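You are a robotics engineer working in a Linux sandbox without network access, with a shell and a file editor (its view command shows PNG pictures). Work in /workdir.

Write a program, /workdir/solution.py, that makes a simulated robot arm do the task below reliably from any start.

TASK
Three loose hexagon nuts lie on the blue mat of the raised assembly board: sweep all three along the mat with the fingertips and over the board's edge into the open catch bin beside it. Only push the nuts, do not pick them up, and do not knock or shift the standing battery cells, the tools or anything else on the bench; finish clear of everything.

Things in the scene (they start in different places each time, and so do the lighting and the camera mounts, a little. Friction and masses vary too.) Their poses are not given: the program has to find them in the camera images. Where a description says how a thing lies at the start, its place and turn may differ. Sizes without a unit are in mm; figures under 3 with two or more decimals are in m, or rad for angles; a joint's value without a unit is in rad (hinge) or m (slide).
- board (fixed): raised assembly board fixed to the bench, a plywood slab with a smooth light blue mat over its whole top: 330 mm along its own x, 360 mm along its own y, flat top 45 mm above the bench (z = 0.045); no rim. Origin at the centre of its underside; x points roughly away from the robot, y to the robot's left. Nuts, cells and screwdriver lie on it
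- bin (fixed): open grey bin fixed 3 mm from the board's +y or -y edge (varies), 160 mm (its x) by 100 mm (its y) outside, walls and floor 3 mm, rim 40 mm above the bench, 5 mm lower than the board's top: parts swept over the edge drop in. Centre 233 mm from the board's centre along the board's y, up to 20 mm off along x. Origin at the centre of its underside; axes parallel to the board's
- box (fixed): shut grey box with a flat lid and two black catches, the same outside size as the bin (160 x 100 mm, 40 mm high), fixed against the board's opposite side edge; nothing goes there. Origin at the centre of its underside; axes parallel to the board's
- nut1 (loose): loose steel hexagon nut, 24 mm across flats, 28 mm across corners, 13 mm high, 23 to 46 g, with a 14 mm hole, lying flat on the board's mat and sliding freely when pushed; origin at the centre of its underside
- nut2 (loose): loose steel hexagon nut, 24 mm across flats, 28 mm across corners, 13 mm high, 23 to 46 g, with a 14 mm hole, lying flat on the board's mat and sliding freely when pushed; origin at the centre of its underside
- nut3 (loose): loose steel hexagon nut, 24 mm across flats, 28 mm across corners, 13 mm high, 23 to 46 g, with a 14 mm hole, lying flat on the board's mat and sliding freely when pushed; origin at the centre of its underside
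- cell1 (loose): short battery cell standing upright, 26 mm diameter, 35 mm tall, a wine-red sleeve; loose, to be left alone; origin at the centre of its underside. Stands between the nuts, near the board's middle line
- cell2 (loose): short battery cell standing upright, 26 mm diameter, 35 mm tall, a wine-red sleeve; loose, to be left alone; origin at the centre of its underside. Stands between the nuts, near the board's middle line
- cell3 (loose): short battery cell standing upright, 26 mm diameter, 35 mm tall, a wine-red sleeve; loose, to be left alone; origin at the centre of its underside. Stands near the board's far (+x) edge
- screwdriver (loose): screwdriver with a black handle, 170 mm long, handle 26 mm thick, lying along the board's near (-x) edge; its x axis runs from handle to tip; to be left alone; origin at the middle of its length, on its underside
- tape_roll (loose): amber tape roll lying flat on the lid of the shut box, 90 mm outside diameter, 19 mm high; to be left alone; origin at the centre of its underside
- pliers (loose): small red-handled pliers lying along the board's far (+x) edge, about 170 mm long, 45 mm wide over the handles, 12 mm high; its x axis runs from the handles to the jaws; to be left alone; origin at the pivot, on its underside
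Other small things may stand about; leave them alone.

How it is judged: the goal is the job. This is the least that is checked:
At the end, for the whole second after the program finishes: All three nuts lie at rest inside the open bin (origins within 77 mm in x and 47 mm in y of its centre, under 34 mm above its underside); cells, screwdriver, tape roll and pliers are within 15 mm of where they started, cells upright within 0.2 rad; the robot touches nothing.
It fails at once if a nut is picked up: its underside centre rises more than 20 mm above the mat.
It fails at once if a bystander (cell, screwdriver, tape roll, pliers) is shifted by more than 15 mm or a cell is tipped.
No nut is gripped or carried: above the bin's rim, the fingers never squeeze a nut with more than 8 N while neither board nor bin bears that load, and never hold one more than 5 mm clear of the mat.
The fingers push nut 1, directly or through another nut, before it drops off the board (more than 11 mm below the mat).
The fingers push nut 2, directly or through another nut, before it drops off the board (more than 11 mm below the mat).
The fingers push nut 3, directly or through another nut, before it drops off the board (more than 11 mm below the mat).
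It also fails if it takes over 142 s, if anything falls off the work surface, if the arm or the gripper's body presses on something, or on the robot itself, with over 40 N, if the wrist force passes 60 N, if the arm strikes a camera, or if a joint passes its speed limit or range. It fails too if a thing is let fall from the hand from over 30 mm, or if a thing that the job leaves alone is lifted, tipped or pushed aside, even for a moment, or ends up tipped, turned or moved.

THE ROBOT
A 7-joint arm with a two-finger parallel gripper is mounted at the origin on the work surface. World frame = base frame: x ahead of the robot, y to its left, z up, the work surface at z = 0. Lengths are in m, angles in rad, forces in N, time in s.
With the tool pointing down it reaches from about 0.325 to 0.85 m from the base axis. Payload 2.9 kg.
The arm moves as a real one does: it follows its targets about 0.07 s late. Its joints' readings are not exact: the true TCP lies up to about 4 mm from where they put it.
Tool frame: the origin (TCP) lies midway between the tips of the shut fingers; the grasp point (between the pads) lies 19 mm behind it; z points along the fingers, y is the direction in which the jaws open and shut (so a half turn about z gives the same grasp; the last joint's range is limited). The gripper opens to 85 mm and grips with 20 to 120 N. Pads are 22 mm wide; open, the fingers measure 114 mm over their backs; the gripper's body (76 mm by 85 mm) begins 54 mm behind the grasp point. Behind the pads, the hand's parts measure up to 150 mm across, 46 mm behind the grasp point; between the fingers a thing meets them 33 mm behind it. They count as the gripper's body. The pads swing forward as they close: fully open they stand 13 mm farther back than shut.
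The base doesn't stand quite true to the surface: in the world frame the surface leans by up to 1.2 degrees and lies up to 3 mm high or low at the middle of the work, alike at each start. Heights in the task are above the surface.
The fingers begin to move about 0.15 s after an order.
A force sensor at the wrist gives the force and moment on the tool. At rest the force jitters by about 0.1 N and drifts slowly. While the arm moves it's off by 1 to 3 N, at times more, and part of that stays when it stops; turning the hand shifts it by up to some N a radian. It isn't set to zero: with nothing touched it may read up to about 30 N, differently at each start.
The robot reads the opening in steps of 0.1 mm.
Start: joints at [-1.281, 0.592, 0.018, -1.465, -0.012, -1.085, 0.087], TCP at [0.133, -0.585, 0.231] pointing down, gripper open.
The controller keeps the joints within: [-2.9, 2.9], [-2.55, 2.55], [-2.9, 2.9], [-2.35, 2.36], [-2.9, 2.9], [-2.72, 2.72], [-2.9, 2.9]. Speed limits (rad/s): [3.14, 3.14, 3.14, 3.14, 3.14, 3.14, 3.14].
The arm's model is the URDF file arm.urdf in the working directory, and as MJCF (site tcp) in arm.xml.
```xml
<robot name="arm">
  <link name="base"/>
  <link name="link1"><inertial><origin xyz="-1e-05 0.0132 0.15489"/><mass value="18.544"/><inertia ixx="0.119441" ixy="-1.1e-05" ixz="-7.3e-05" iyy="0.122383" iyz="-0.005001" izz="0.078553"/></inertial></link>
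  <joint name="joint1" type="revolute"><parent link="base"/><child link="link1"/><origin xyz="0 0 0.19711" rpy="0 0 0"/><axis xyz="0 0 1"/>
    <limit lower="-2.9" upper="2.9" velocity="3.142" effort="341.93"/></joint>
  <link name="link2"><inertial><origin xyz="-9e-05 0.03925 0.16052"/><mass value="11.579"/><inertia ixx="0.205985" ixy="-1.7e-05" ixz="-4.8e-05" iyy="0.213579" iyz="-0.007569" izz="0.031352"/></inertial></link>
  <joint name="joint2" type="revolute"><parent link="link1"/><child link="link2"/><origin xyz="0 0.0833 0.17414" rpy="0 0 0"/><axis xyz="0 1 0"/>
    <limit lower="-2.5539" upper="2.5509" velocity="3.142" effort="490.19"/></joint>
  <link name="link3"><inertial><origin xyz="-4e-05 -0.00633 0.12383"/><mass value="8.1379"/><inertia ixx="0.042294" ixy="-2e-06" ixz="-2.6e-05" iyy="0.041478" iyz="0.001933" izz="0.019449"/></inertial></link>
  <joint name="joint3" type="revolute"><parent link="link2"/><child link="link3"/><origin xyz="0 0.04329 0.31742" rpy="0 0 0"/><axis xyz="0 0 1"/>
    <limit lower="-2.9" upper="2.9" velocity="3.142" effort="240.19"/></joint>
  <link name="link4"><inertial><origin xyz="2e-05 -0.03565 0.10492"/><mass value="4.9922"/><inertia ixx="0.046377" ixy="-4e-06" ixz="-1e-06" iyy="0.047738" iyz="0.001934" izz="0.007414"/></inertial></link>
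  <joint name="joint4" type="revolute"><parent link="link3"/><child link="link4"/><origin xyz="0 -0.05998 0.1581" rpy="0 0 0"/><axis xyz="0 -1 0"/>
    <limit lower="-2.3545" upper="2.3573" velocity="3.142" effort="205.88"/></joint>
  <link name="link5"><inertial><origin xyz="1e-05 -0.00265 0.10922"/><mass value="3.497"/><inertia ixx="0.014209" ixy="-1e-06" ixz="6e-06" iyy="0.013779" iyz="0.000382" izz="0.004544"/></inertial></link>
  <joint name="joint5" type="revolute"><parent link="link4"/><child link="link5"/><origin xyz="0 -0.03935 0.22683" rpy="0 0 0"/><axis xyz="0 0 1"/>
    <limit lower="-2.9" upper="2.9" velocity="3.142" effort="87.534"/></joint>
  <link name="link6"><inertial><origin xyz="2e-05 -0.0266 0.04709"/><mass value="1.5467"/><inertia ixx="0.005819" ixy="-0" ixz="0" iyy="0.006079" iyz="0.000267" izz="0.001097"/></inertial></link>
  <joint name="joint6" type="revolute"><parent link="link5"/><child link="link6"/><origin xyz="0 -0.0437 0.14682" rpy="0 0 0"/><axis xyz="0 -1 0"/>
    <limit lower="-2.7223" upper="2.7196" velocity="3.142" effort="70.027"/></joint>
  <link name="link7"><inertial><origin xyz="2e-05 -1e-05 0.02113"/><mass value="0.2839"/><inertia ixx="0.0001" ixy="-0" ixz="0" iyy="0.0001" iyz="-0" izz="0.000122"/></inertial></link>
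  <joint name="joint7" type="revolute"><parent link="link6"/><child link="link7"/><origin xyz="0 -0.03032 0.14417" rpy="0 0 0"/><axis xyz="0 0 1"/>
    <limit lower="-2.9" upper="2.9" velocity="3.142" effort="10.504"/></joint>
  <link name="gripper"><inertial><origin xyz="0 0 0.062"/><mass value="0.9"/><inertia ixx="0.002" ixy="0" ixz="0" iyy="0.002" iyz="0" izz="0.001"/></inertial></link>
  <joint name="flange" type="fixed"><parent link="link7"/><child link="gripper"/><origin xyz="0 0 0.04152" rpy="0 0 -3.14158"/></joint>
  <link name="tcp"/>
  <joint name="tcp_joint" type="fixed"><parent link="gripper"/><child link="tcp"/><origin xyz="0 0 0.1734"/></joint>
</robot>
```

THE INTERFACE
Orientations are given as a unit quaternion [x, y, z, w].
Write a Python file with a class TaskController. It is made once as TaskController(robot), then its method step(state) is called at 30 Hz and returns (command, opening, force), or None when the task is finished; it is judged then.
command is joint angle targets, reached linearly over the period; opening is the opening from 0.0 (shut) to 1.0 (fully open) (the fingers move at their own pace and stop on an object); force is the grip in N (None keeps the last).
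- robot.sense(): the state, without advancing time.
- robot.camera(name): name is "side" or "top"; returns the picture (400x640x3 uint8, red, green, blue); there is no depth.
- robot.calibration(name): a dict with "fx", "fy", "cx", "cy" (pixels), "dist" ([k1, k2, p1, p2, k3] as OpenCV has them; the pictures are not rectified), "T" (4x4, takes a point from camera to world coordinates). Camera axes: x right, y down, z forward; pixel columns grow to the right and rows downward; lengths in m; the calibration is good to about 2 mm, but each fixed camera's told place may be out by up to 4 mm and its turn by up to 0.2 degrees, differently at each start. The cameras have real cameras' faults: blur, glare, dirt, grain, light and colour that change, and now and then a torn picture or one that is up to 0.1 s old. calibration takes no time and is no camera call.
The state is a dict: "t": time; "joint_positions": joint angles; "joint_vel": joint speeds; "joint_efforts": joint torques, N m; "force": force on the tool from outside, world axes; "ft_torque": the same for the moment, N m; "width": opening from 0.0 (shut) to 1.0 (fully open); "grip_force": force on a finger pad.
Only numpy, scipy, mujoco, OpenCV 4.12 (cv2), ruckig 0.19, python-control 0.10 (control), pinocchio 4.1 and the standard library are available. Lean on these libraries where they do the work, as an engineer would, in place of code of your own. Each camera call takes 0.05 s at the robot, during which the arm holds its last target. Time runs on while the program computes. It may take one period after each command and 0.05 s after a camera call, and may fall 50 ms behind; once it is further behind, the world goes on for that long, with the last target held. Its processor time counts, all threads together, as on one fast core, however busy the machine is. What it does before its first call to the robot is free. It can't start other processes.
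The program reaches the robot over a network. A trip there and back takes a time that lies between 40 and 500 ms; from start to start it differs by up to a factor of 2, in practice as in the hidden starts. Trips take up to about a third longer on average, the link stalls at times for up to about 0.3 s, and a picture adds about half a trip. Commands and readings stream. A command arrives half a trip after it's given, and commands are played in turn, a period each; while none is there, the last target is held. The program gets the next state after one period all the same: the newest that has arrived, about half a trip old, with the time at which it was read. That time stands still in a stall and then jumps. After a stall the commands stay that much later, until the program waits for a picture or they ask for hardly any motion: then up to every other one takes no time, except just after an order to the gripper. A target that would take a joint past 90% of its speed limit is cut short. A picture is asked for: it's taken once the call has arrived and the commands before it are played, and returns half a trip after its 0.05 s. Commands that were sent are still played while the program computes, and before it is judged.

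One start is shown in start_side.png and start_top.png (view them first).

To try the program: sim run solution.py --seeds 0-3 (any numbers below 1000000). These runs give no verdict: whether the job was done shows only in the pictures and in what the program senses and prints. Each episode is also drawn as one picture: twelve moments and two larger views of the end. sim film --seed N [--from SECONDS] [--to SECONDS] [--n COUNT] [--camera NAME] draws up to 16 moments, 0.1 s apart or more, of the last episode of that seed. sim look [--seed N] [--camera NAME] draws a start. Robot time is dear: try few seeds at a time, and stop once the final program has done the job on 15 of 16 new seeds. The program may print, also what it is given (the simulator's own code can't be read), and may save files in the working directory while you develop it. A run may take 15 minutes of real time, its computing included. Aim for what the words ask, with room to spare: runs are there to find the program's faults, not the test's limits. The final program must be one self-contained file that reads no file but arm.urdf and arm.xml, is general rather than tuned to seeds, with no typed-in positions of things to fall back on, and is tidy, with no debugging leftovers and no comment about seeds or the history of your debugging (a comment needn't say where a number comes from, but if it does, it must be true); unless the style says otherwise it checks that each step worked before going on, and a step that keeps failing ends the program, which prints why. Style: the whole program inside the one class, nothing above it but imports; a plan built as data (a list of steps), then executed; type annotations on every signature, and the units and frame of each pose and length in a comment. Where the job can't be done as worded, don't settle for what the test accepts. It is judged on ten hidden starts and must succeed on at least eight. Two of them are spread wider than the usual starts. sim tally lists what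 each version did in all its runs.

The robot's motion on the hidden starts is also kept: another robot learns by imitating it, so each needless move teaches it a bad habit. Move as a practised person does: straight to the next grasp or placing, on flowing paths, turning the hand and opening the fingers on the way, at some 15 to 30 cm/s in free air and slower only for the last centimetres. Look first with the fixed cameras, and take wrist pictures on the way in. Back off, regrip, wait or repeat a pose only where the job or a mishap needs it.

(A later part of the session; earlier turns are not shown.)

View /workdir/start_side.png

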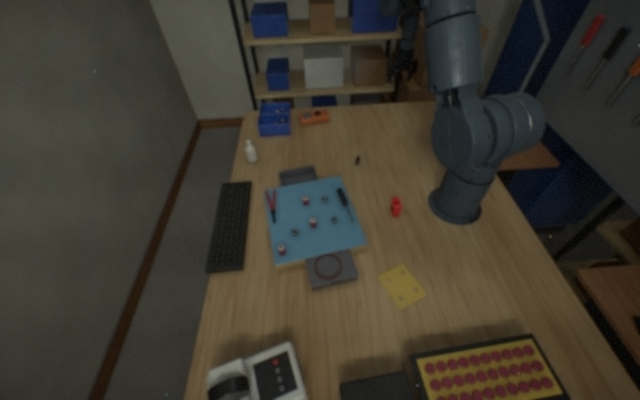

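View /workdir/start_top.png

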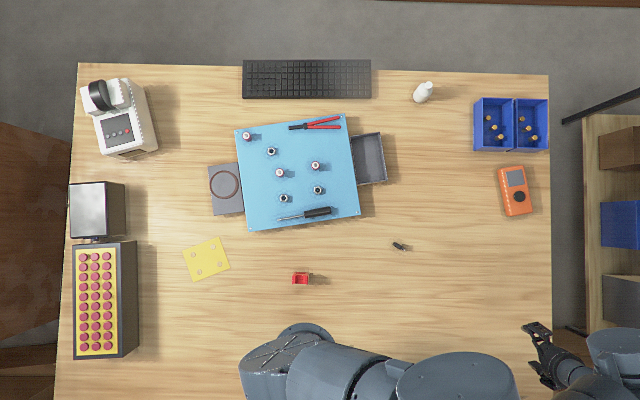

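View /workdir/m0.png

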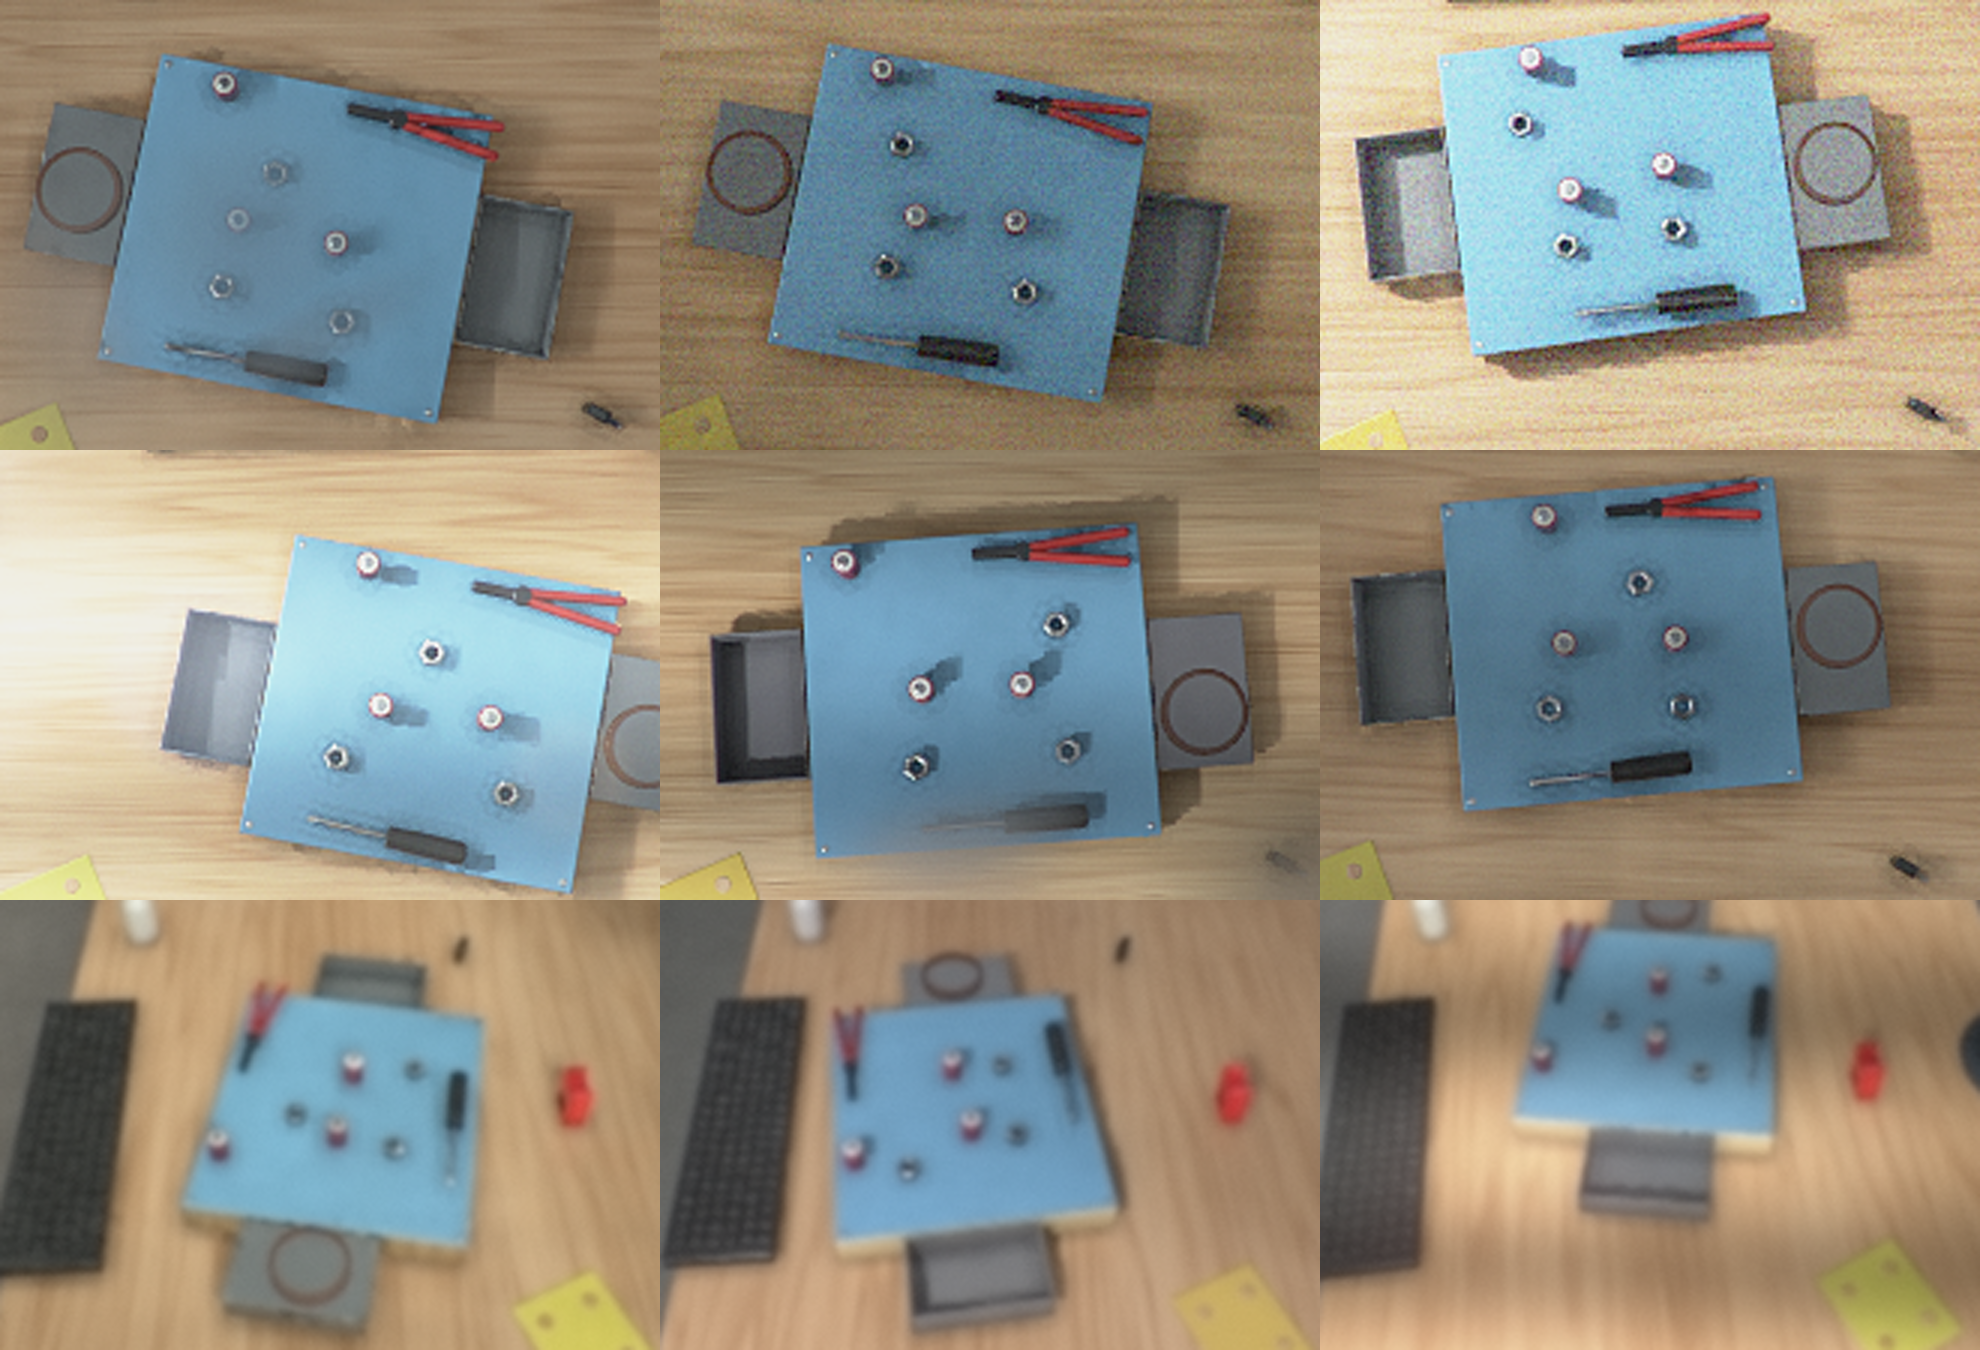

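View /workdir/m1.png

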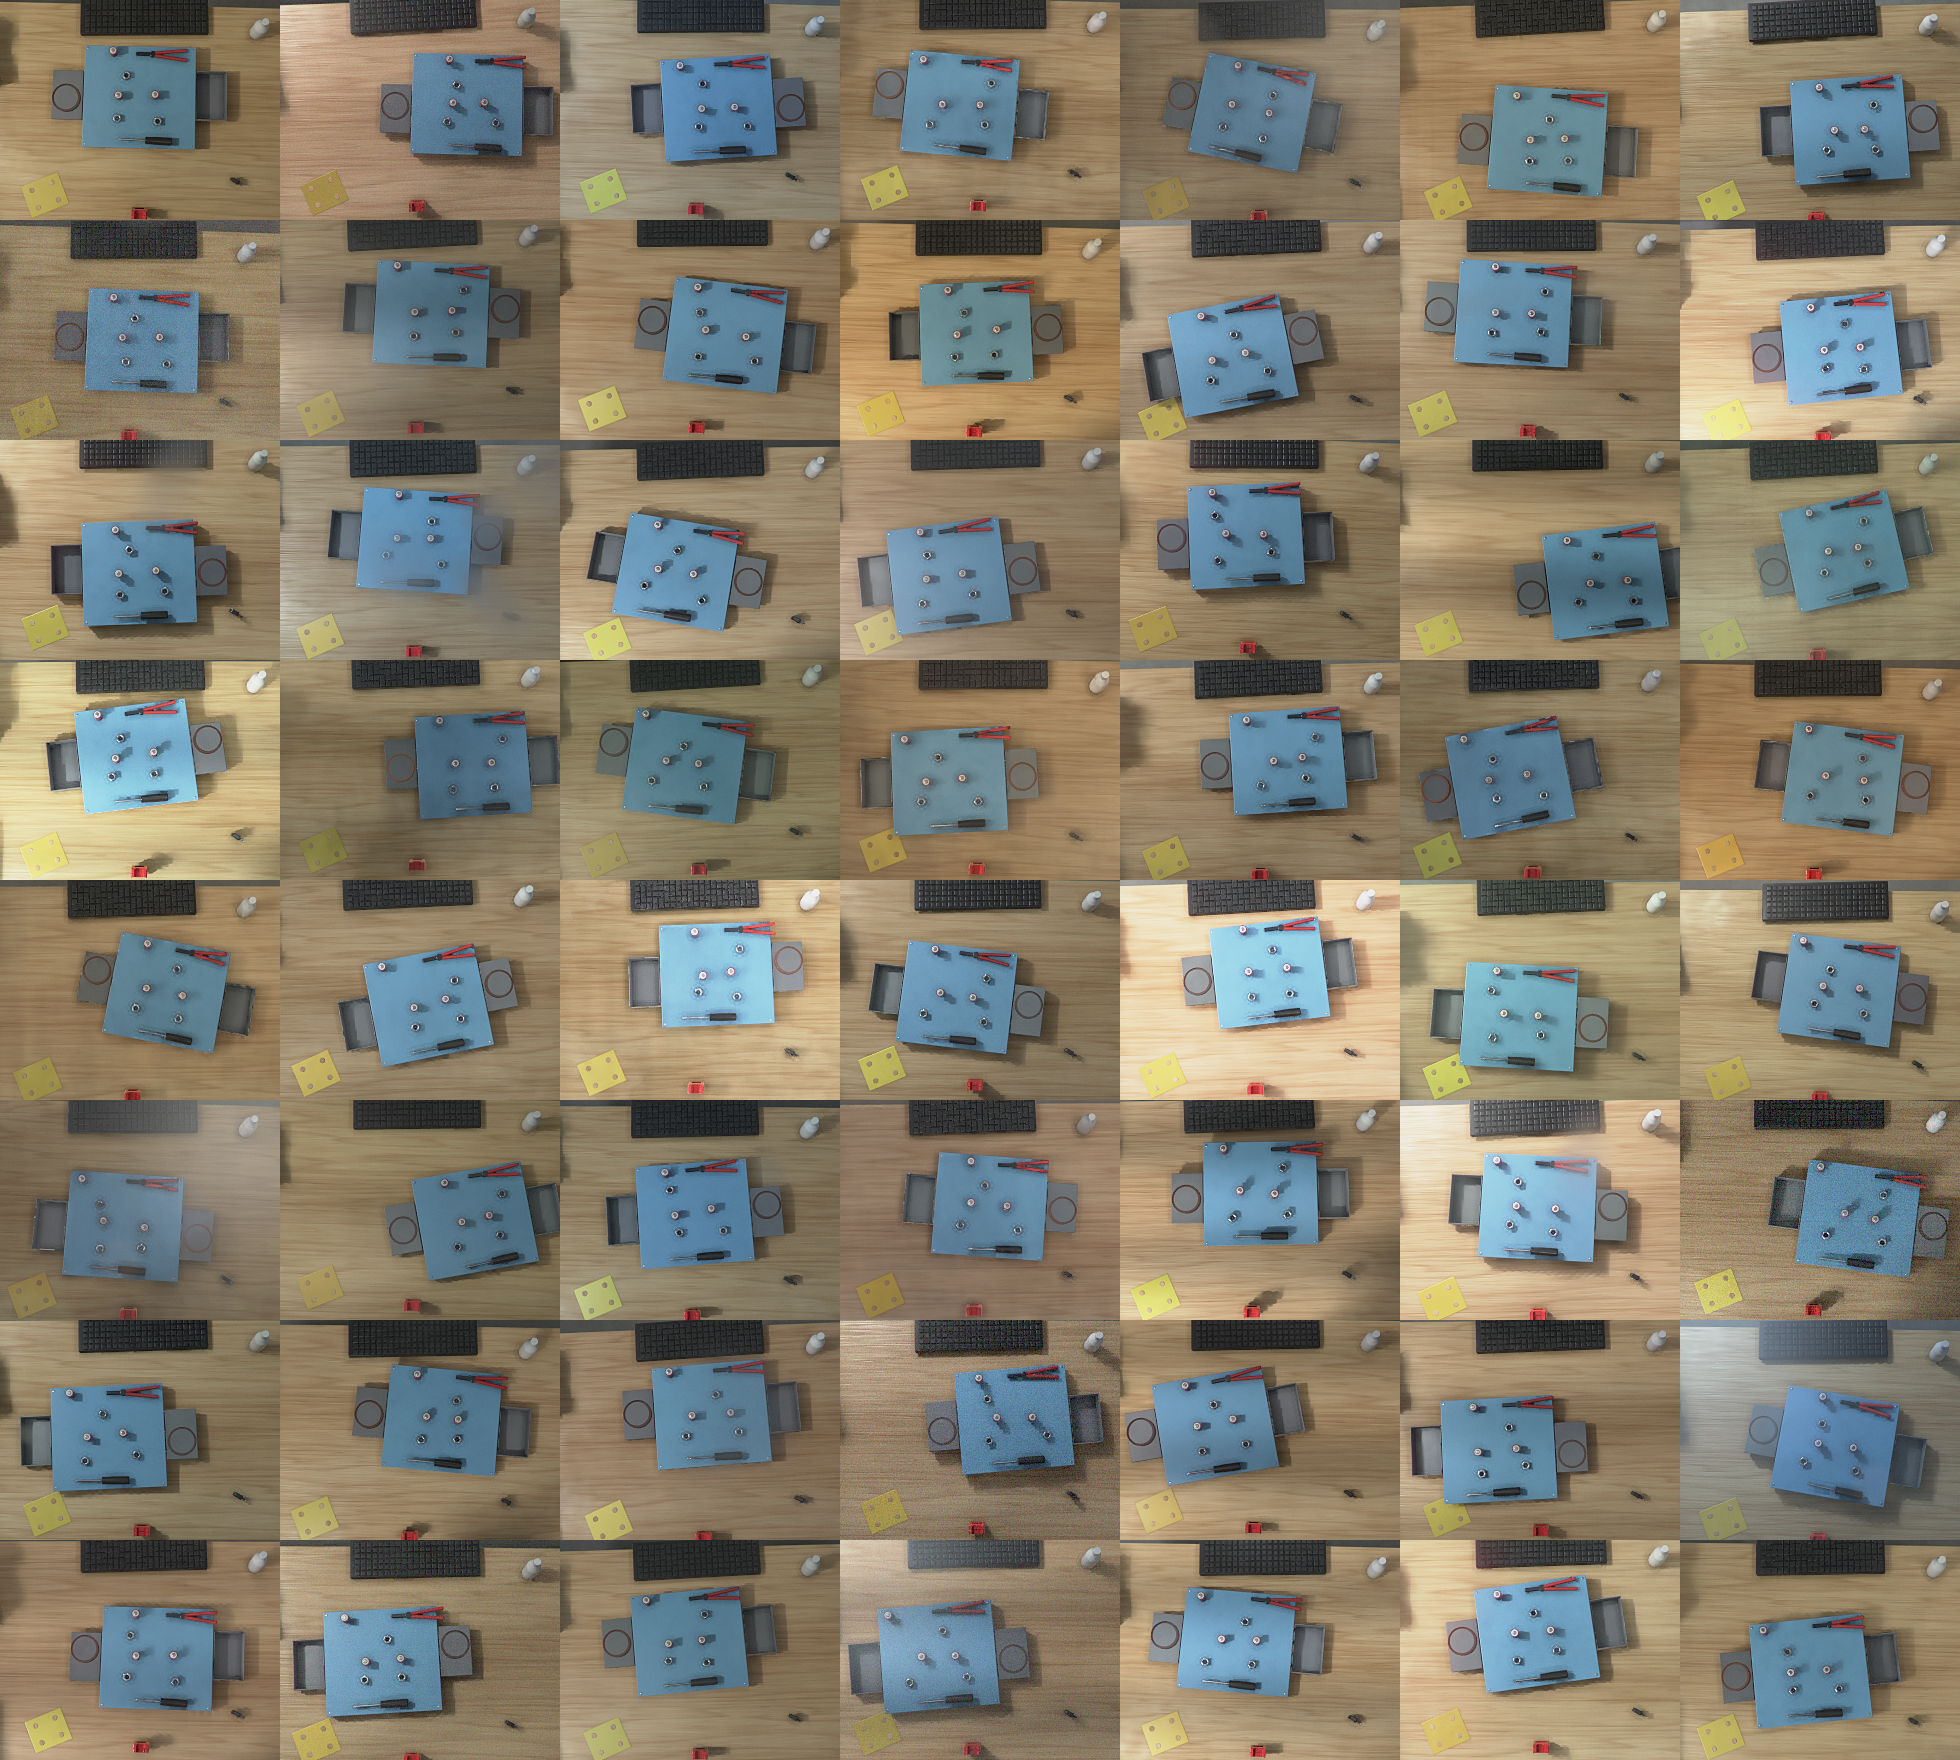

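```bash
cd /workdir; cat > vis.py <<'E'
import numpy as np, cv2
from scipy import ndimage, optimize
class V:
    HALF=np.array([0.165,0.180]); MAT=0.045; PIX=0.0015
    def surface(s,xy): return np.zeros(xy.shape[:-1])
    @staticmethod
    def place(pose,xy):
        c,n=np.cos(pose[2]),np.sin(pose[2])
        return xy@np.array([[c,n],[-n,c]])+pose[:2]
    def sample(s,img,cal,xy,h):
        T=cal['T']
        p=(np.dstack([xy,s.surface(xy)+h])-T[:3,3])@T[:3,:3]
        x,y=p[...,0]/p[...,2],p[...,1]/p[...,2]
        k1,k2,p1,p2,k3=cal['dist']; r=x*x+y*y; g=1+r*(k1+r*(k2+r*k3))
        u=cal['fx']*(x*g+2*p1*x*y+p2*(r+2*x*x))+cal['cx']
        v=cal['fy']*(y*g+p1*(r+2*y*y)+2*p2*x*y)+cal['cy']
        return cv2.remap(img,u.astype(np.float32),v.astype(np.float32),cv2.INTER_LINEAR,borderMode=cv2.BORDER_REPLICATE)
    @staticmethod
    def grid(lo,hi,step):
        return np.stack(np.meshgrid(*[np.arange(a,b+step/2,step) for a,b in zip(lo,hi)],indexing='ij'),-1)
    @staticmethod
    def redness(img):
        l=np.log(img.astype(np.float32)+20); return l[...,0]-0.5*(l[...,1]+l[...,2])
    def board(s,img,cal):
        f=img.astype(np.float32)
        teal=np.log(f[...,1]+20)-np.log(f[...,0]+20)
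        step=0.006; g=s.grid((0.1,-0.6),(1.06,0.6),step)
        flat=s.sample(teal,cal,g,s.MAT)
        mid=(np.array(flat.shape[::-1])-1)/2
        n=(2*s.HALF[::-1]/step).round().astype(int)|1
        best=(-9,None)
        for deg in range(-42,43,3):
            M=cv2.getRotationMatrix2D(tuple(mid),-deg,1)
            r=cv2.warpAffine(flat,M,flat.shape[::-1],borderMode=cv2.BORDER_REPLICATE)
            sc=cv2.blur(r,tuple(n))-cv2.blur(r,tuple(n+8))
            _,v,_,at=cv2.minMaxLoc(sc)
            if v>best[0]:
                c,rr=cv2.invertAffineTransform(M)@[*at,1]
                best=(v,np.array([*(g[0,0]+step*np.array([rr,c])),np.radians(deg)]))
        pose=best[1]
        blue=cv2.GaussianBlur(0.5*(f[...,1]+f[...,2])-f[...,0],(0,0),0.7)
        nrm=np.repeat([[1.,0],[-1,0],[0,1],[0,-1]],40,0)
        rim=(nrm+np.abs(nrm[:,::-1])*np.tile(np.linspace(-.92,.92,40),4)[:,None])*s.HALF
        for reach in(0.02,0.009):
            d=np.arange(-reach,reach,0.0005)
            pr=s.sample(blue,cal,s.place(pose,rim[:,None]+d[:,None]*nrm[:,None]),s.MAT)
            dr=-ndimage.gaussian_filter(pr,(0.0,4),order=(0,1),mode='nearest')
            e=s.place(pose,rim+d[dr.argmax(1),None]*nrm)
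            def res(p):
                loc=s.place(np.array([0,0,-p[2]]),e-p[:2])
                return (loc*nrm).sum(1)-np.abs(nrm)@(s.HALF*p[3:])
            fit=optimize.least_squares(res,[*pose,1,1],loss='cauchy',f_scale=0.001)
            pose=fit.x[:3]
        return pose,fit.x[3:],(np.abs(fit.fun)<0.002).reshape(4,-1).mean(1)
    @staticmethod
    def ring(a,b,pix):
        n=int(b/pix)+1; r=np.hypot(*np.mgrid[-n:n+1,-n:n+1])*pix
        k=(np.clip((b-r)/pix+.5,0,1)*(np.clip((r-a)/pix+.5,0,1) if a else 1)).astype(np.float32); return k/k.sum()
    def parts(s,img,cal,pose):
        g=s.grid(-s.HALF+0.004,s.HALF-0.004,s.PIX)
        flat=s.sample(img,cal,s.place(pose,g),s.MAT+0.013)
        small=cv2.resize(flat,None,fx=.5,fy=.5,interpolation=cv2.INTER_AREA)
        bg=cv2.resize(cv2.medianBlur(np.pad(small,((12,12),(12,12),(0,0)),mode='reflect'),25)[12:-12,12:-12],flat.shape[1::-1])
        rel=np.log(flat+np.float32(20))-np.log(bg+np.float32(20))
        red=rel[...,0]-0.5*(rel[...,1]+rel[...,2]); lum=rel.mean(2)
        F=lambda im,a,b: cv2.filter2D(im,-1,s.ring(a,b,s.PIX),borderType=cv2.BORDER_CONSTANT)
        body=F(red,0.005,0.013)
        soft=cv2.GaussianBlur(red,(0,0),2.5)
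        around=cv2.dilate(soft,(s.ring(0.024,0.025,s.PIX)>0).astype(np.uint8))
        score=body-around
        pk=np.argwhere((score==ndimage.maximum_filter(score,17))&(score>0))
        pk=pk[np.argsort(-score[tuple(pk.T)])][:8]
        hole=F(lum,0.008,0.012)-F(lum,0,0.005)
        core=F(lum,0,0.008)
        out=[]
        for i,j in pk:
            lo=np.maximum([i-5,j-5],0)
            w=body[lo[0]:i+6,lo[1]:j+6]; a,b=lo+np.unravel_index(w.argmax(),w.shape)
            out.append((*g[a,b],score[i,j],body[a,b],hole[a,b],core[a,b],F(red,0,0.005)[a,b]))
        return np.array(out),flat,red,g
    def bin(s,img,cal,pose):
        red=s.redness(img); sc=[]
        for side in(1,-1):
            g=s.grid((-0.13,0.233*side-0.065),(0.13,0.233*side+0.065),0.002)
            f=s.sample(red,cal,s.place(pose,g),0.055)
            ang=np.linspace(0,2*np.pi,24,endpoint=False); f=cv2.GaussianBlur(f,(0,0),1)
            def sh(r,a):
                i,j=24+int(round(r*np.cos(a)/.002)),24+int(round(r*np.sin(a)/.002))
                return f[i:f.shape[0]-48+i,j:f.shape[1]-48+j]
            v=np.array([sh(.042,a)-sh(.032,a) for a in ang])
            sc.append(np.percentile(v,25,axis=0).max())
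        side=1 if sc[0]<sc[1] else -1
        g=s.grid((-0.13,0.233*side-0.035),(0.13,0.233*side+0.035),0.001)
        pr=s.sample(red,cal,s.place(pose,g),0.040).mean(1)
        d=ndimage.gaussian_filter1d(pr,2,order=1)
        fit=d[160:]-d[:-160]
        k=fit[15:-15].argmax()+15
        return side,g[k,0,0]+0.08,sc
E
cat > tv.py <<'E'
import pickle,glob,time,sys
from vis import *
np.set_printoptions(precision=3,suppress=True,linewidth=200)
cal=pickle.load(open(sorted(glob.glob('data/g*'))[0],'rb'))['cal']
v=V(); tiles=[];A=[]
for sd in range(80):
    im=cv2.imread(f'looks/top{sd}.png')[...,::-1].copy()
    t=time.process_time()
    pose,sc,inl=v.board(im,cal['top']); P,flat,red,g=v.parts(im,cal['top'],pose); side,bx,s2=v.bin(im,cal['top'],pose)
    t=time.process_time()-t
    print(sd,pose,sc,inl.min(),P[[0,5,6],2] if len(P)>6 else P[:,2],side,round(bx,3),np.array(sorted(s2)),round(t,2))
    A.append(P[:6])
    G=v.grid((-.18,-.3),(.18,.3),.002); t=v.sample(im,cal['top'],v.place(pose,G),.05)[...,::-1].copy()
    px=lambda x,y:(int((y+.3)/.002),int((x+.18)/.002))
    for p in P[:6]: cv2.circle(t,px(*p[:2]),10,(0,255,0) if p[4]>0 else (0,0,255),1)
    cv2.rectangle(t,px(bx-.08,side*.183),px(bx+.08,side*.283),(0,255,255),1)
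    tiles.append(t)
for j in range(2): cv2.imwrite(f'm{j}.png',np.vstack([np.hstack(tiles[40*j+5*r:40*j+5*r+5]) for r in range(8)]))
np.save('A.npy',A)
E
python tv.py
```

View /workdir/m0.png

```text
0 [ 0.554  0.031 -0.195] [0.996 0.997] 0.975 [0.303 0.099 0.044] -1 0.002 [0.008 0.163] 0.08
1 [ 0.607 -0.054 -0.071] [0.971 0.975] 0.95 [0.413 0.213 0.075] -1 -0.013 [0.008 0.185] 0.08
2 [ 0.57   0.026 -0.186] [0.975 0.978] 1.0 [0.389 0.061 0.052] -1 -0.01 [0.04 0.25] 0.06
3 [0.508 0.012 0.004] [0.976 0.976] 0.85 [0.397 0.119 0.015] -1 0.009 [0.011 0.212] 0.06
4 [ 0.581  0.055 -0.19 ] [0.966 0.966] 0.925 [0.394 0.103 0.099] -1 0.015 [0.005 0.238] 0.07
5 [ 0.593 -0.009 -0.081] [0.983 0.984] 0.95 [0.401 0.211 0.085] 1 -0.018 [0.006 0.148] 0.07
6 [ 0.541 -0.047 -0.065] [0.987 0.987] 0.95 [0.433 0.232 0.097] 1 0.019 [0.041 0.222] 0.06
7 [ 0.539  0.003 -0.142] [0.987 0.988] 0.95 [0.417 0.26  0.136] -1 0.012 [0.006 0.223] 0.05
8 [0.602 0.028 0.083] [0.986 0.986] 0.975 [0.4   0.202 0.072] 1 0.015 [0.01  0.238] 0.05
9 [0.611 0.029 0.129] [0.969 0.973] 0.925 [0.351 0.061 0.056] 1 0.011 [0.039 0.188] 0.05
10 [ 0.593  0.005 -0.173] [0.975 0.974] 0.925 [0.43  0.223 0.102] -1 -0.004 [0.006 0.208] 0.05
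11 [ 0.527 -0.11  -0.185] [0.971 0.972] 0.95 [0.334 0.034 0.015] 1 -0.011 [0.003 0.178] 0.06
12 [ 0.535  0.123 -0.142] [0.985 0.986] 0.925 [0.409 0.266 0.043] -1 0.016 [0.021 0.274] 0.07
13 [ 0.526  0.059 -0.09 ] [0.977 0.975] 0.875 [0.258 0.159 0.044] -1 0.016 [0.038 0.098] 0.07
14 [ 0.527 -0.124  0.118] [0.987 0.986] 0.925 [0.42  0.209 0.132] 1 0.005 [0.01  0.209] 0.07
15 [ 0.543  0.115 -0.203] [0.974 0.973] 1.0 [0.382 0.252 0.13 ] 1 0.004 [0.007 0.123] 0.06
16 [ 0.618  0.005 -0.046] [0.97  0.972] 0.95 [0.408 0.099 0.024] -1 -0.017 [0.024 0.16 ] 0.06
17 [ 0.546 -0.074 -0.076] [0.99  0.989] 0.95 [0.424 0.269 0.124] 1 -0.011 [0.005 0.207] 0.08
18 [ 0.539 -0.019 -0.196] [0.976 0.973] 0.975 [0.393 0.104 0.047] 1 0.018 [0.007 0.189] 0.06
19 [ 0.53  -0.068 -0.179] [0.977 0.978] 1.0 [0.364 0.085 0.06 ] -1 -0.019 [0.006 0.141] 0.07
20 [ 0.566 -0.035  0.006] [0.98  0.979] 0.875 [0.395 0.146 0.117] 1 -0.003 [0.009 0.246] 0.08
21 [ 0.577  0.068 -0.151] [0.992 0.995] 0.975 [0.416 0.246 0.096] 1 0.005 [0.005 0.216] 0.08
22 [0.551 0.009 0.064] [0.996 0.998] 0.9 [0.435 0.186 0.071] 1 -0.002 [0.006 0.193] 0.07
23 [ 0.541  0.08  -0.181] [0.972 0.972] 1.0 [0.394 0.136 0.092] -1 0.008 [0.005 0.187] 0.07
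24 [ 0.624 -0.002 -0.027] [0.981 0.983] 0.975 [0.434 0.11  0.069] -1 0.01 [0.006 0.179] 0.05
25 [ 0.6   -0.152 -0.031] [0.971 0.973] 0.925 [0.404 0.101 0.081] -1 -0.014 [0.021 0.089] 0.05
26 [ 0.59  -0.061  0.059] [0.973 0.972] 1.0 [0.38  0.126 0.111] 1 0.012 [0.004 0.241] 0.08
27 [ 0.599  0.059 -0.096] [0.975 0.974] 0.875 [0.408 0.24  0.14 ] -1 -0.009 [0.007 0.257] 0.08
28 [ 0.576  0.021 -0.201] [0.973 0.97 ] 0.925 [0.336 0.21  0.018] -1 0.001 [0.008 0.242] 0.08
29 [ 0.487 -0.028 -0.078] [0.993 0.993] 1.0 [0.392 0.251 0.055] -1 -0.019 [0.004 0.237] 0.09
30 [ 0.521 -0.096  0.061] [0.993 0.995] 0.9 [0.402 0.259 0.121] 1 0.011 [0.006 0.218] 0.09
31 [ 0.549 -0.011 -0.037] [0.971 0.974] 1.0 [0.388 0.217 0.116] -1 0.017 [0.03  0.228] 0.05
32 [ 0.635 -0.04  -0.052] [0.994 0.993] 0.875 [0.309 0.188 0.047] 1 0.007 [0.004 0.192] 0.05
33 [ 0.567 -0.084 -0.126] [1.003 1.002] 1.0 [0.464 0.267 0.073] -1 -0.012 [0.004 0.26 ] 0.07
34 [0.574 0.01  0.036] [0.97  0.971] 0.95 [0.416 0.244 0.13 ] 1 -0.002 [0.005 0.227] 0.07
35 [0.504 0.084 0.189] [0.998 0.997] 0.9 [0.422 0.256 0.063] 1 -0.016 [0.007 0.215] 0.07
36 [ 0.637  0.08  -0.057] [0.993 0.994] 1.0 [0.385 0.211 0.065] -1 -0.01 [0.009 0.172] 0.07
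37 [ 0.526 -0.068  0.095] [0.991 0.994] 0.95 [0.422 0.235 0.06 ] -1 -0.013 [0.008 0.236] 0.06
38 [0.512 0.001 0.03 ] [0.982 0.981] 1.0 [0.404 0.252 0.092] 1 0.017 [0.01  0.278] 0.07
39 [ 0.613  0.011 -0.073] [0.97 0.97] 0.9 [0.335 0.094 0.02 ] 1 0.003 [0.004 0.047] 0.08
40 [ 0.515  0.072 -0.171] [0.977 0.977] 0.975 [0.395 0.273 0.124] 1 0.007 [0.004 0.228] 0.05
41 [0.503 0.096 0.124] [0.996 0.996] 0.85 [0.272 0.193 0.048] 1 0.014 [0.004 0.23 ] 0.07
42 [0.63  0.042 0.047] [0.991 0.992] 0.925 [0.414 0.205 0.076] -1 -0.015 [0.008 0.175] 0.05
43 [ 0.485 -0.208  0.116] [1.002 1.006] 0.95 [0.421 0.245 0.062] -1 -0.003 [0.006 0.197] 0.05
44 [ 0.581 -0.079  0.212] [0.98  0.981] 0.875 [0.332 0.166 0.077] -1 0.007 [0.008 0.098] 0.09
45 [0.627 0.01  0.12 ] [0.992 0.993] 0.925 [0.45  0.233 0.122] 1 -0.001 [0.005 0.271] 0.06
46 [ 0.599 -0.171  0.055] [0.981 0.981] 0.9 [0.358 0.057 0.042] -1 0.0 [0.005 0.311] 0.05
47 [ 0.598  0.044 -0.135] [0.996 0.992] 1.0 [0.313 0.202 0.13 ] -1 0.0 [0.009 0.15 ] 0.05
48 [0.549 0.095 0.047] [0.99  0.988] 0.95 [0.386 0.245 0.027] 1 0.006 [0.004 0.225] 0.06
49 [ 0.612 -0.091  0.063] [0.982 0.986] 0.925 [0.422 0.255 0.097] -1 0.001 [0.005 0.195] 0.05
50 [0.56  0.091 0.186] [1.001 0.999] 0.925 [0.398 0.259 0.071] -1 -0.004 [0.009 0.347] 0.05
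51 [ 0.556 -0.076 -0.133] [0.976 0.977] 1.0 [0.396 0.135 0.122] 1 0.011 [0.006 0.243] 0.05
52 [ 0.575 -0.088 -0.193] [0.982 0.981] 0.975 [0.426 0.194 0.169] -1 -0.011 [0.005 0.241] 0.05
53 [ 0.536 -0.029  0.192] [0.991 0.989] 0.9 [0.41  0.275 0.127] 1 -0.016 [0.004 0.236] 0.06
54 [ 0.633 -0.056  0.036] [0.986 0.983] 0.975 [0.407 0.229 0.092] 1 -0.016 [0.006 0.257] 0.07
55 [ 0.561  0.069 -0.124] [0.971 0.97 ] 1.0 [0.364 0.115 0.041] 1 -0.001 [0.007 0.121] 0.08
56 [ 0.638 -0.033  0.113] [0.974 0.974] 0.9 [0.413 0.112 0.003] -1 0.004 [0.004 0.171] 0.08
57 [ 0.5    0.062 -0.061] [0.986 0.984] 1.0 [0.39  0.234 0.095] 1 -0.005 [0.005 0.242] 0.08
58 [ 0.584 -0.065 -0.14 ] [0.974 0.979] 0.775 [0.373 0.179 0.099] 1 0.015 [0.008 0.185] 0.08
59 [ 0.533  0.048 -0.072] [0.997 0.998] 0.975 [0.253 0.172 0.026] 1 -0.013 [0.005 0.107] 0.07
60 [ 0.549 -0.176  0.171] [0.978 0.979] 0.925 [0.389 0.214 0.025] -1 -0.004 [0.009 0.108] 0.08
61 [0.571 0.015 0.073] [0.98  0.983] 0.85 [0.39  0.275 0.095] 1 -0.003 [0.007 0.178] 0.09
62 [ 0.594 -0.036 -0.078] [0.972 0.971] 0.925 [0.409 0.112 0.108] 1 0.01 [0.006 0.232] 0.09
63 [ 0.636 -0.005  0.014] [0.999 0.998] 1.0 [0.454 0.231 0.113] -1 -0.004 [0.005 0.243] 0.06
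64 [ 0.591  0.003 -0.053] [0.999 1.   ] 1.0 [0.343 0.238 0.14 ] 1 0.014 [0.004 0.146] 0.05
65 [ 0.557 -0.126 -0.137] [1.002 1.002] 0.975 [0.427 0.235 0.099] 1 0.017 [0.044 0.185] 0.05
66 [0.561 0.097 0.041] [0.989 0.987] 1.0 [0.411 0.174 0.093] 1 -0.002 [0.011 0.165] 0.04
67 [ 0.614 -0.074 -0.096] [0.988 0.99 ] 0.975 [0.429 0.258 0.143] -1 -0.017 [0.01  0.291] 0.05
68 [ 0.632 -0.038  0.077] [0.986 0.99 ] 0.95 [0.325 0.047 0.046] -1 0.005 [0.003 0.19 ] 0.05
69 [ 0.617 -0.111  0.084] [0.981 0.982] 0.925 [0.403 0.206 0.139] -1 -0.019 [0.058 0.105] 0.05
70 [0.597 0.139 0.175] [0.983 0.983] 0.9 [0.436 0.155 0.071] -1 0.011 [0.004 0.191] 0.05
71 [0.522 0.127 0.051] [0.984 0.981] 0.95 [0.38  0.271 0.115] 1 0.009 [0.007 0.181] 0.06
72 [ 0.532 -0.052 -0.179] [0.994 0.995] 1.0 [0.266 0.133 0.085] -1 -0.008 [0.009 0.061] 0.05
73 [ 0.556 -0.057 -0.036] [0.974 0.975] 1.0 [0.413 0.205 0.138] -1 0.015 [0.006 0.234] 0.08
74 [0.548 0.116 0.054] [0.997 0.998] 0.975 [0.402 0.249 0.062] 1 0.002 [0.017 0.155] 0.08
75 [0.611 0.031 0.092] [0.969 0.969] 0.925 [0.386 0.05  0.011] -1 0.014 [0.008 0.185] 0.09
76 [0.563 0.128 0.084] [1.003 1.001] 0.9 [0.225 0.105 0.072] 1 -0.017 [0.024 0.094] 0.05
77 [ 0.609  0.07  -0.092] [0.972 0.971] 0.975 [0.407 0.246 0.071] -1 -0.005 [0.009 0.156] 0.06
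78 [0.635 0.008 0.134] [1.003 1.   ] 0.925 [0.395 0.235 0.078] -1 0.003 [0.012 0.247] 0.09
79 [0.517 0.028 0.1  ] [0.993 0.993] 0.95 [0.412 0.267 0.131] -1 0.014 [0.006 0.319] 0.08
```

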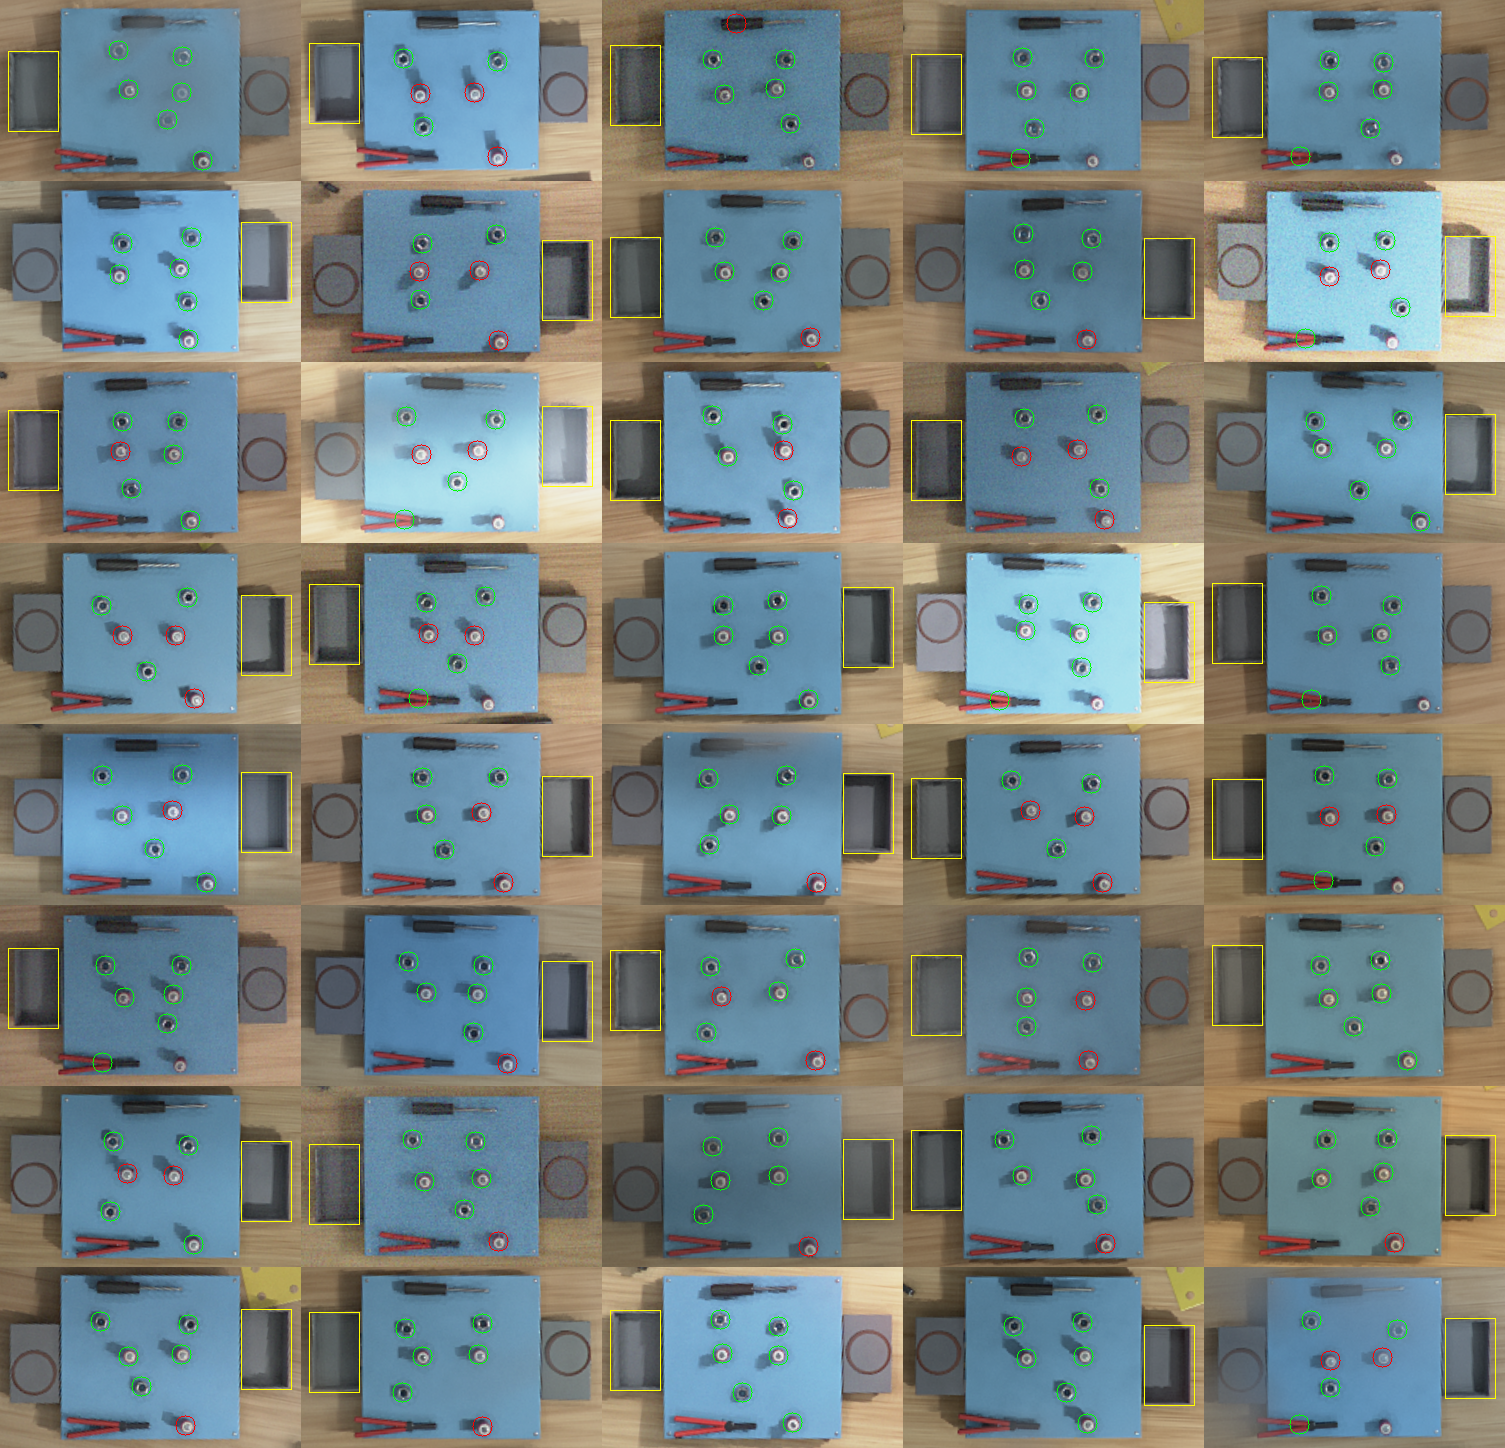

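```bash
cd /workdir; python - <<'E'
s=open('vis.py').read()
s=s.replace("s.grid(-s.HALF+0.004,s.HALF-0.004,s.PIX)","s.grid(-s.HALF+0.005,s.HALF-0.005,s.PIX)").replace("s.MAT+0.013)","s.MAT)")
s=s.replace("F(red,0,0.005)[a,b]))","F(red,0,0.005)[a,b],F(rel[...,0]-rel[...,1],0.009,0.015)[a,b]))")
s=s.replace("core=F(lum,0,0.008)","core=F(lum,0,0.007)").replace("score=body-around","score=body-1.5*np.maximum(around,0)")
open('vis.py','w').write(s)
E
python tv.py | cut -c1-120 | awk '{print $0}' | python -c "
import sys,re
for l in sys.stdin: print(l.split()[0], re.findall(r'\[[^\]]*\]',l)[2],end=' | ')"
python - <<'E'
import numpy as np,matplotlib.pyplot as p
A=np.load('/workdir/A.npy'); 
cell=(abs(A[...,0])<.03)|(A[...,0]>.11)
print(np.bincount(cell.sum(1)))
f,a=p.subplots(2,3,figsize=(18,11));a=a.ravel()
for m,c in((cell,'r'),(~cell,'g')):
    B=A[m]
    a[0].plot(B[:,1],B[:,0],c+'.');a[1].plot(B[:,4],B[:,5],c+'.');a[2].plot(B[:,3],B[:,5],c+'.');a[3].plot(B[:,6]/B[:,3],B[:,5]/B[:,3],c+'.');a[4].plot(B[:,7]/B[:,3],B[:,5]/B[:,3],c+'.');a[5].plot(B[:,3],B[:,2],c+'.')
p.tight_layout();p.savefig('/workdir/m0.png')
E
```

View /workdir/m0.png

```text
0 [0.352 0.08  0.029] | 1 [0.398 0.224 0.004] | 2 [0.374 0.23  0.034] | 3 [0.396 0.245 0.002] | 4 [0.391 0.202 0.001] | 5 [0.379 0.251 0.028] | 6 [0.422 0.262 0.042] | 7 [0.409 0.253 0.034] | 8 [0.4   0.202 0.037] | 9 [0.346 0.216 0.001] | 10 [0.428 0.223 0.003] | 11 [0.334 0.147 0.004] | 12 [0.389 0.261 0.034] | 13 [0.229 0.144 0.018] | 14 [0.405 0.222 0.107] | 15 [0.375 0.236 0.013] | 16 [0.389 0.204 0.027] | 17 [0.417 0.256 0.036] | 18 [0.394 0.19  0.014] | 19 [0.338 0.232 0.018] | 20 [0.385 0.243 0.032] | 21 [0.397 0.24  0.031] | 22 [0.436 0.173 0.024] | 23 [0.384 0.245 0.002] | 24 [0.422 0.256 0.032] | 25 [0.39  0.222 0.033] | 26 [0.365 0.214 0.002] | 27 [0.406 0.236 0.014] | 28 [0.326 0.209 0.   ] | 29 [0.394 0.25  0.033] | 30 [0.387 0.249 0.043] | 31 [0.37  0.194 0.025] | 32 [0.308 0.212 0.028] | 33 [0.453 0.262 0.032] |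 34 [0.412 0.243 0.002] | 35 [0.413 0.243 0.031] | 36 [0.37  0.197 0.031] | 37 [0.409 0.224 0.029] | 38 [0.392 0.244 0.027] | 39 [0.379 0.087 0.003] | 40 [0.388 0.27  0.019] | 41 [0.227 0.182 0.025] | 42 [0.406 0.234 0.031] | 43 [0.408 0.231 0.032] | 44 [0.308 0.182 0.03 ] | 45 [0.445 0.281 0.026] | 46 [0.348 0.196 0.04 ] | 47 [0.289 0.183 0.026] | 48 [0.38  0.243 0.032] | 49 [0.423 0.252 0.036] | 50 [0.391 0.257 0.033] | 51 [0.395 0.226 0.031] | 52 [0.418 0.246 0.036] | 53 [0.404 0.27  0.031] | 54 [0.398 0.23  0.034] | 55 [0.349 0.25  0.002] | 56 [0.412 0.228 0.   ] | 57 [0.376 0.225 0.035] | 58 [0.355 0.233 0.029] | 59 [0.244 0.168 0.025] | 60 [0.374 0.198 0.028] | 61 [0.374 0.27  0.04 ] | 62 [0.405 0.217 0.001] | 63 [0.446 0.228 0.033] | 64 [0.33  0.253 0.035] | 65 [0.439 0.22  0.045] | 66 [0.399 0.257 0.03 ] | 67 [0.434 0.252 0.03 ] | 68 [0.367 0.159 0.032] | 69 [0.388 0.21  0.028] | 70 [0.425 0.272 0.034] | 71 [0.366 0.265 0.038] | 72 [0.225 0.086 0.037] | 73 [0.413 0.23  0.021] | 74 [0.395 0.245 0.04 ] | 75 [0.359 0.201 0.001] | 76 [0.182 0.043 0.029] | 77 [0.397 0.246 0.003] | 78 [0.374 0.18  0.029] | 79 [0.414 0.262 0.034] | [ 0  0  0 80]
```

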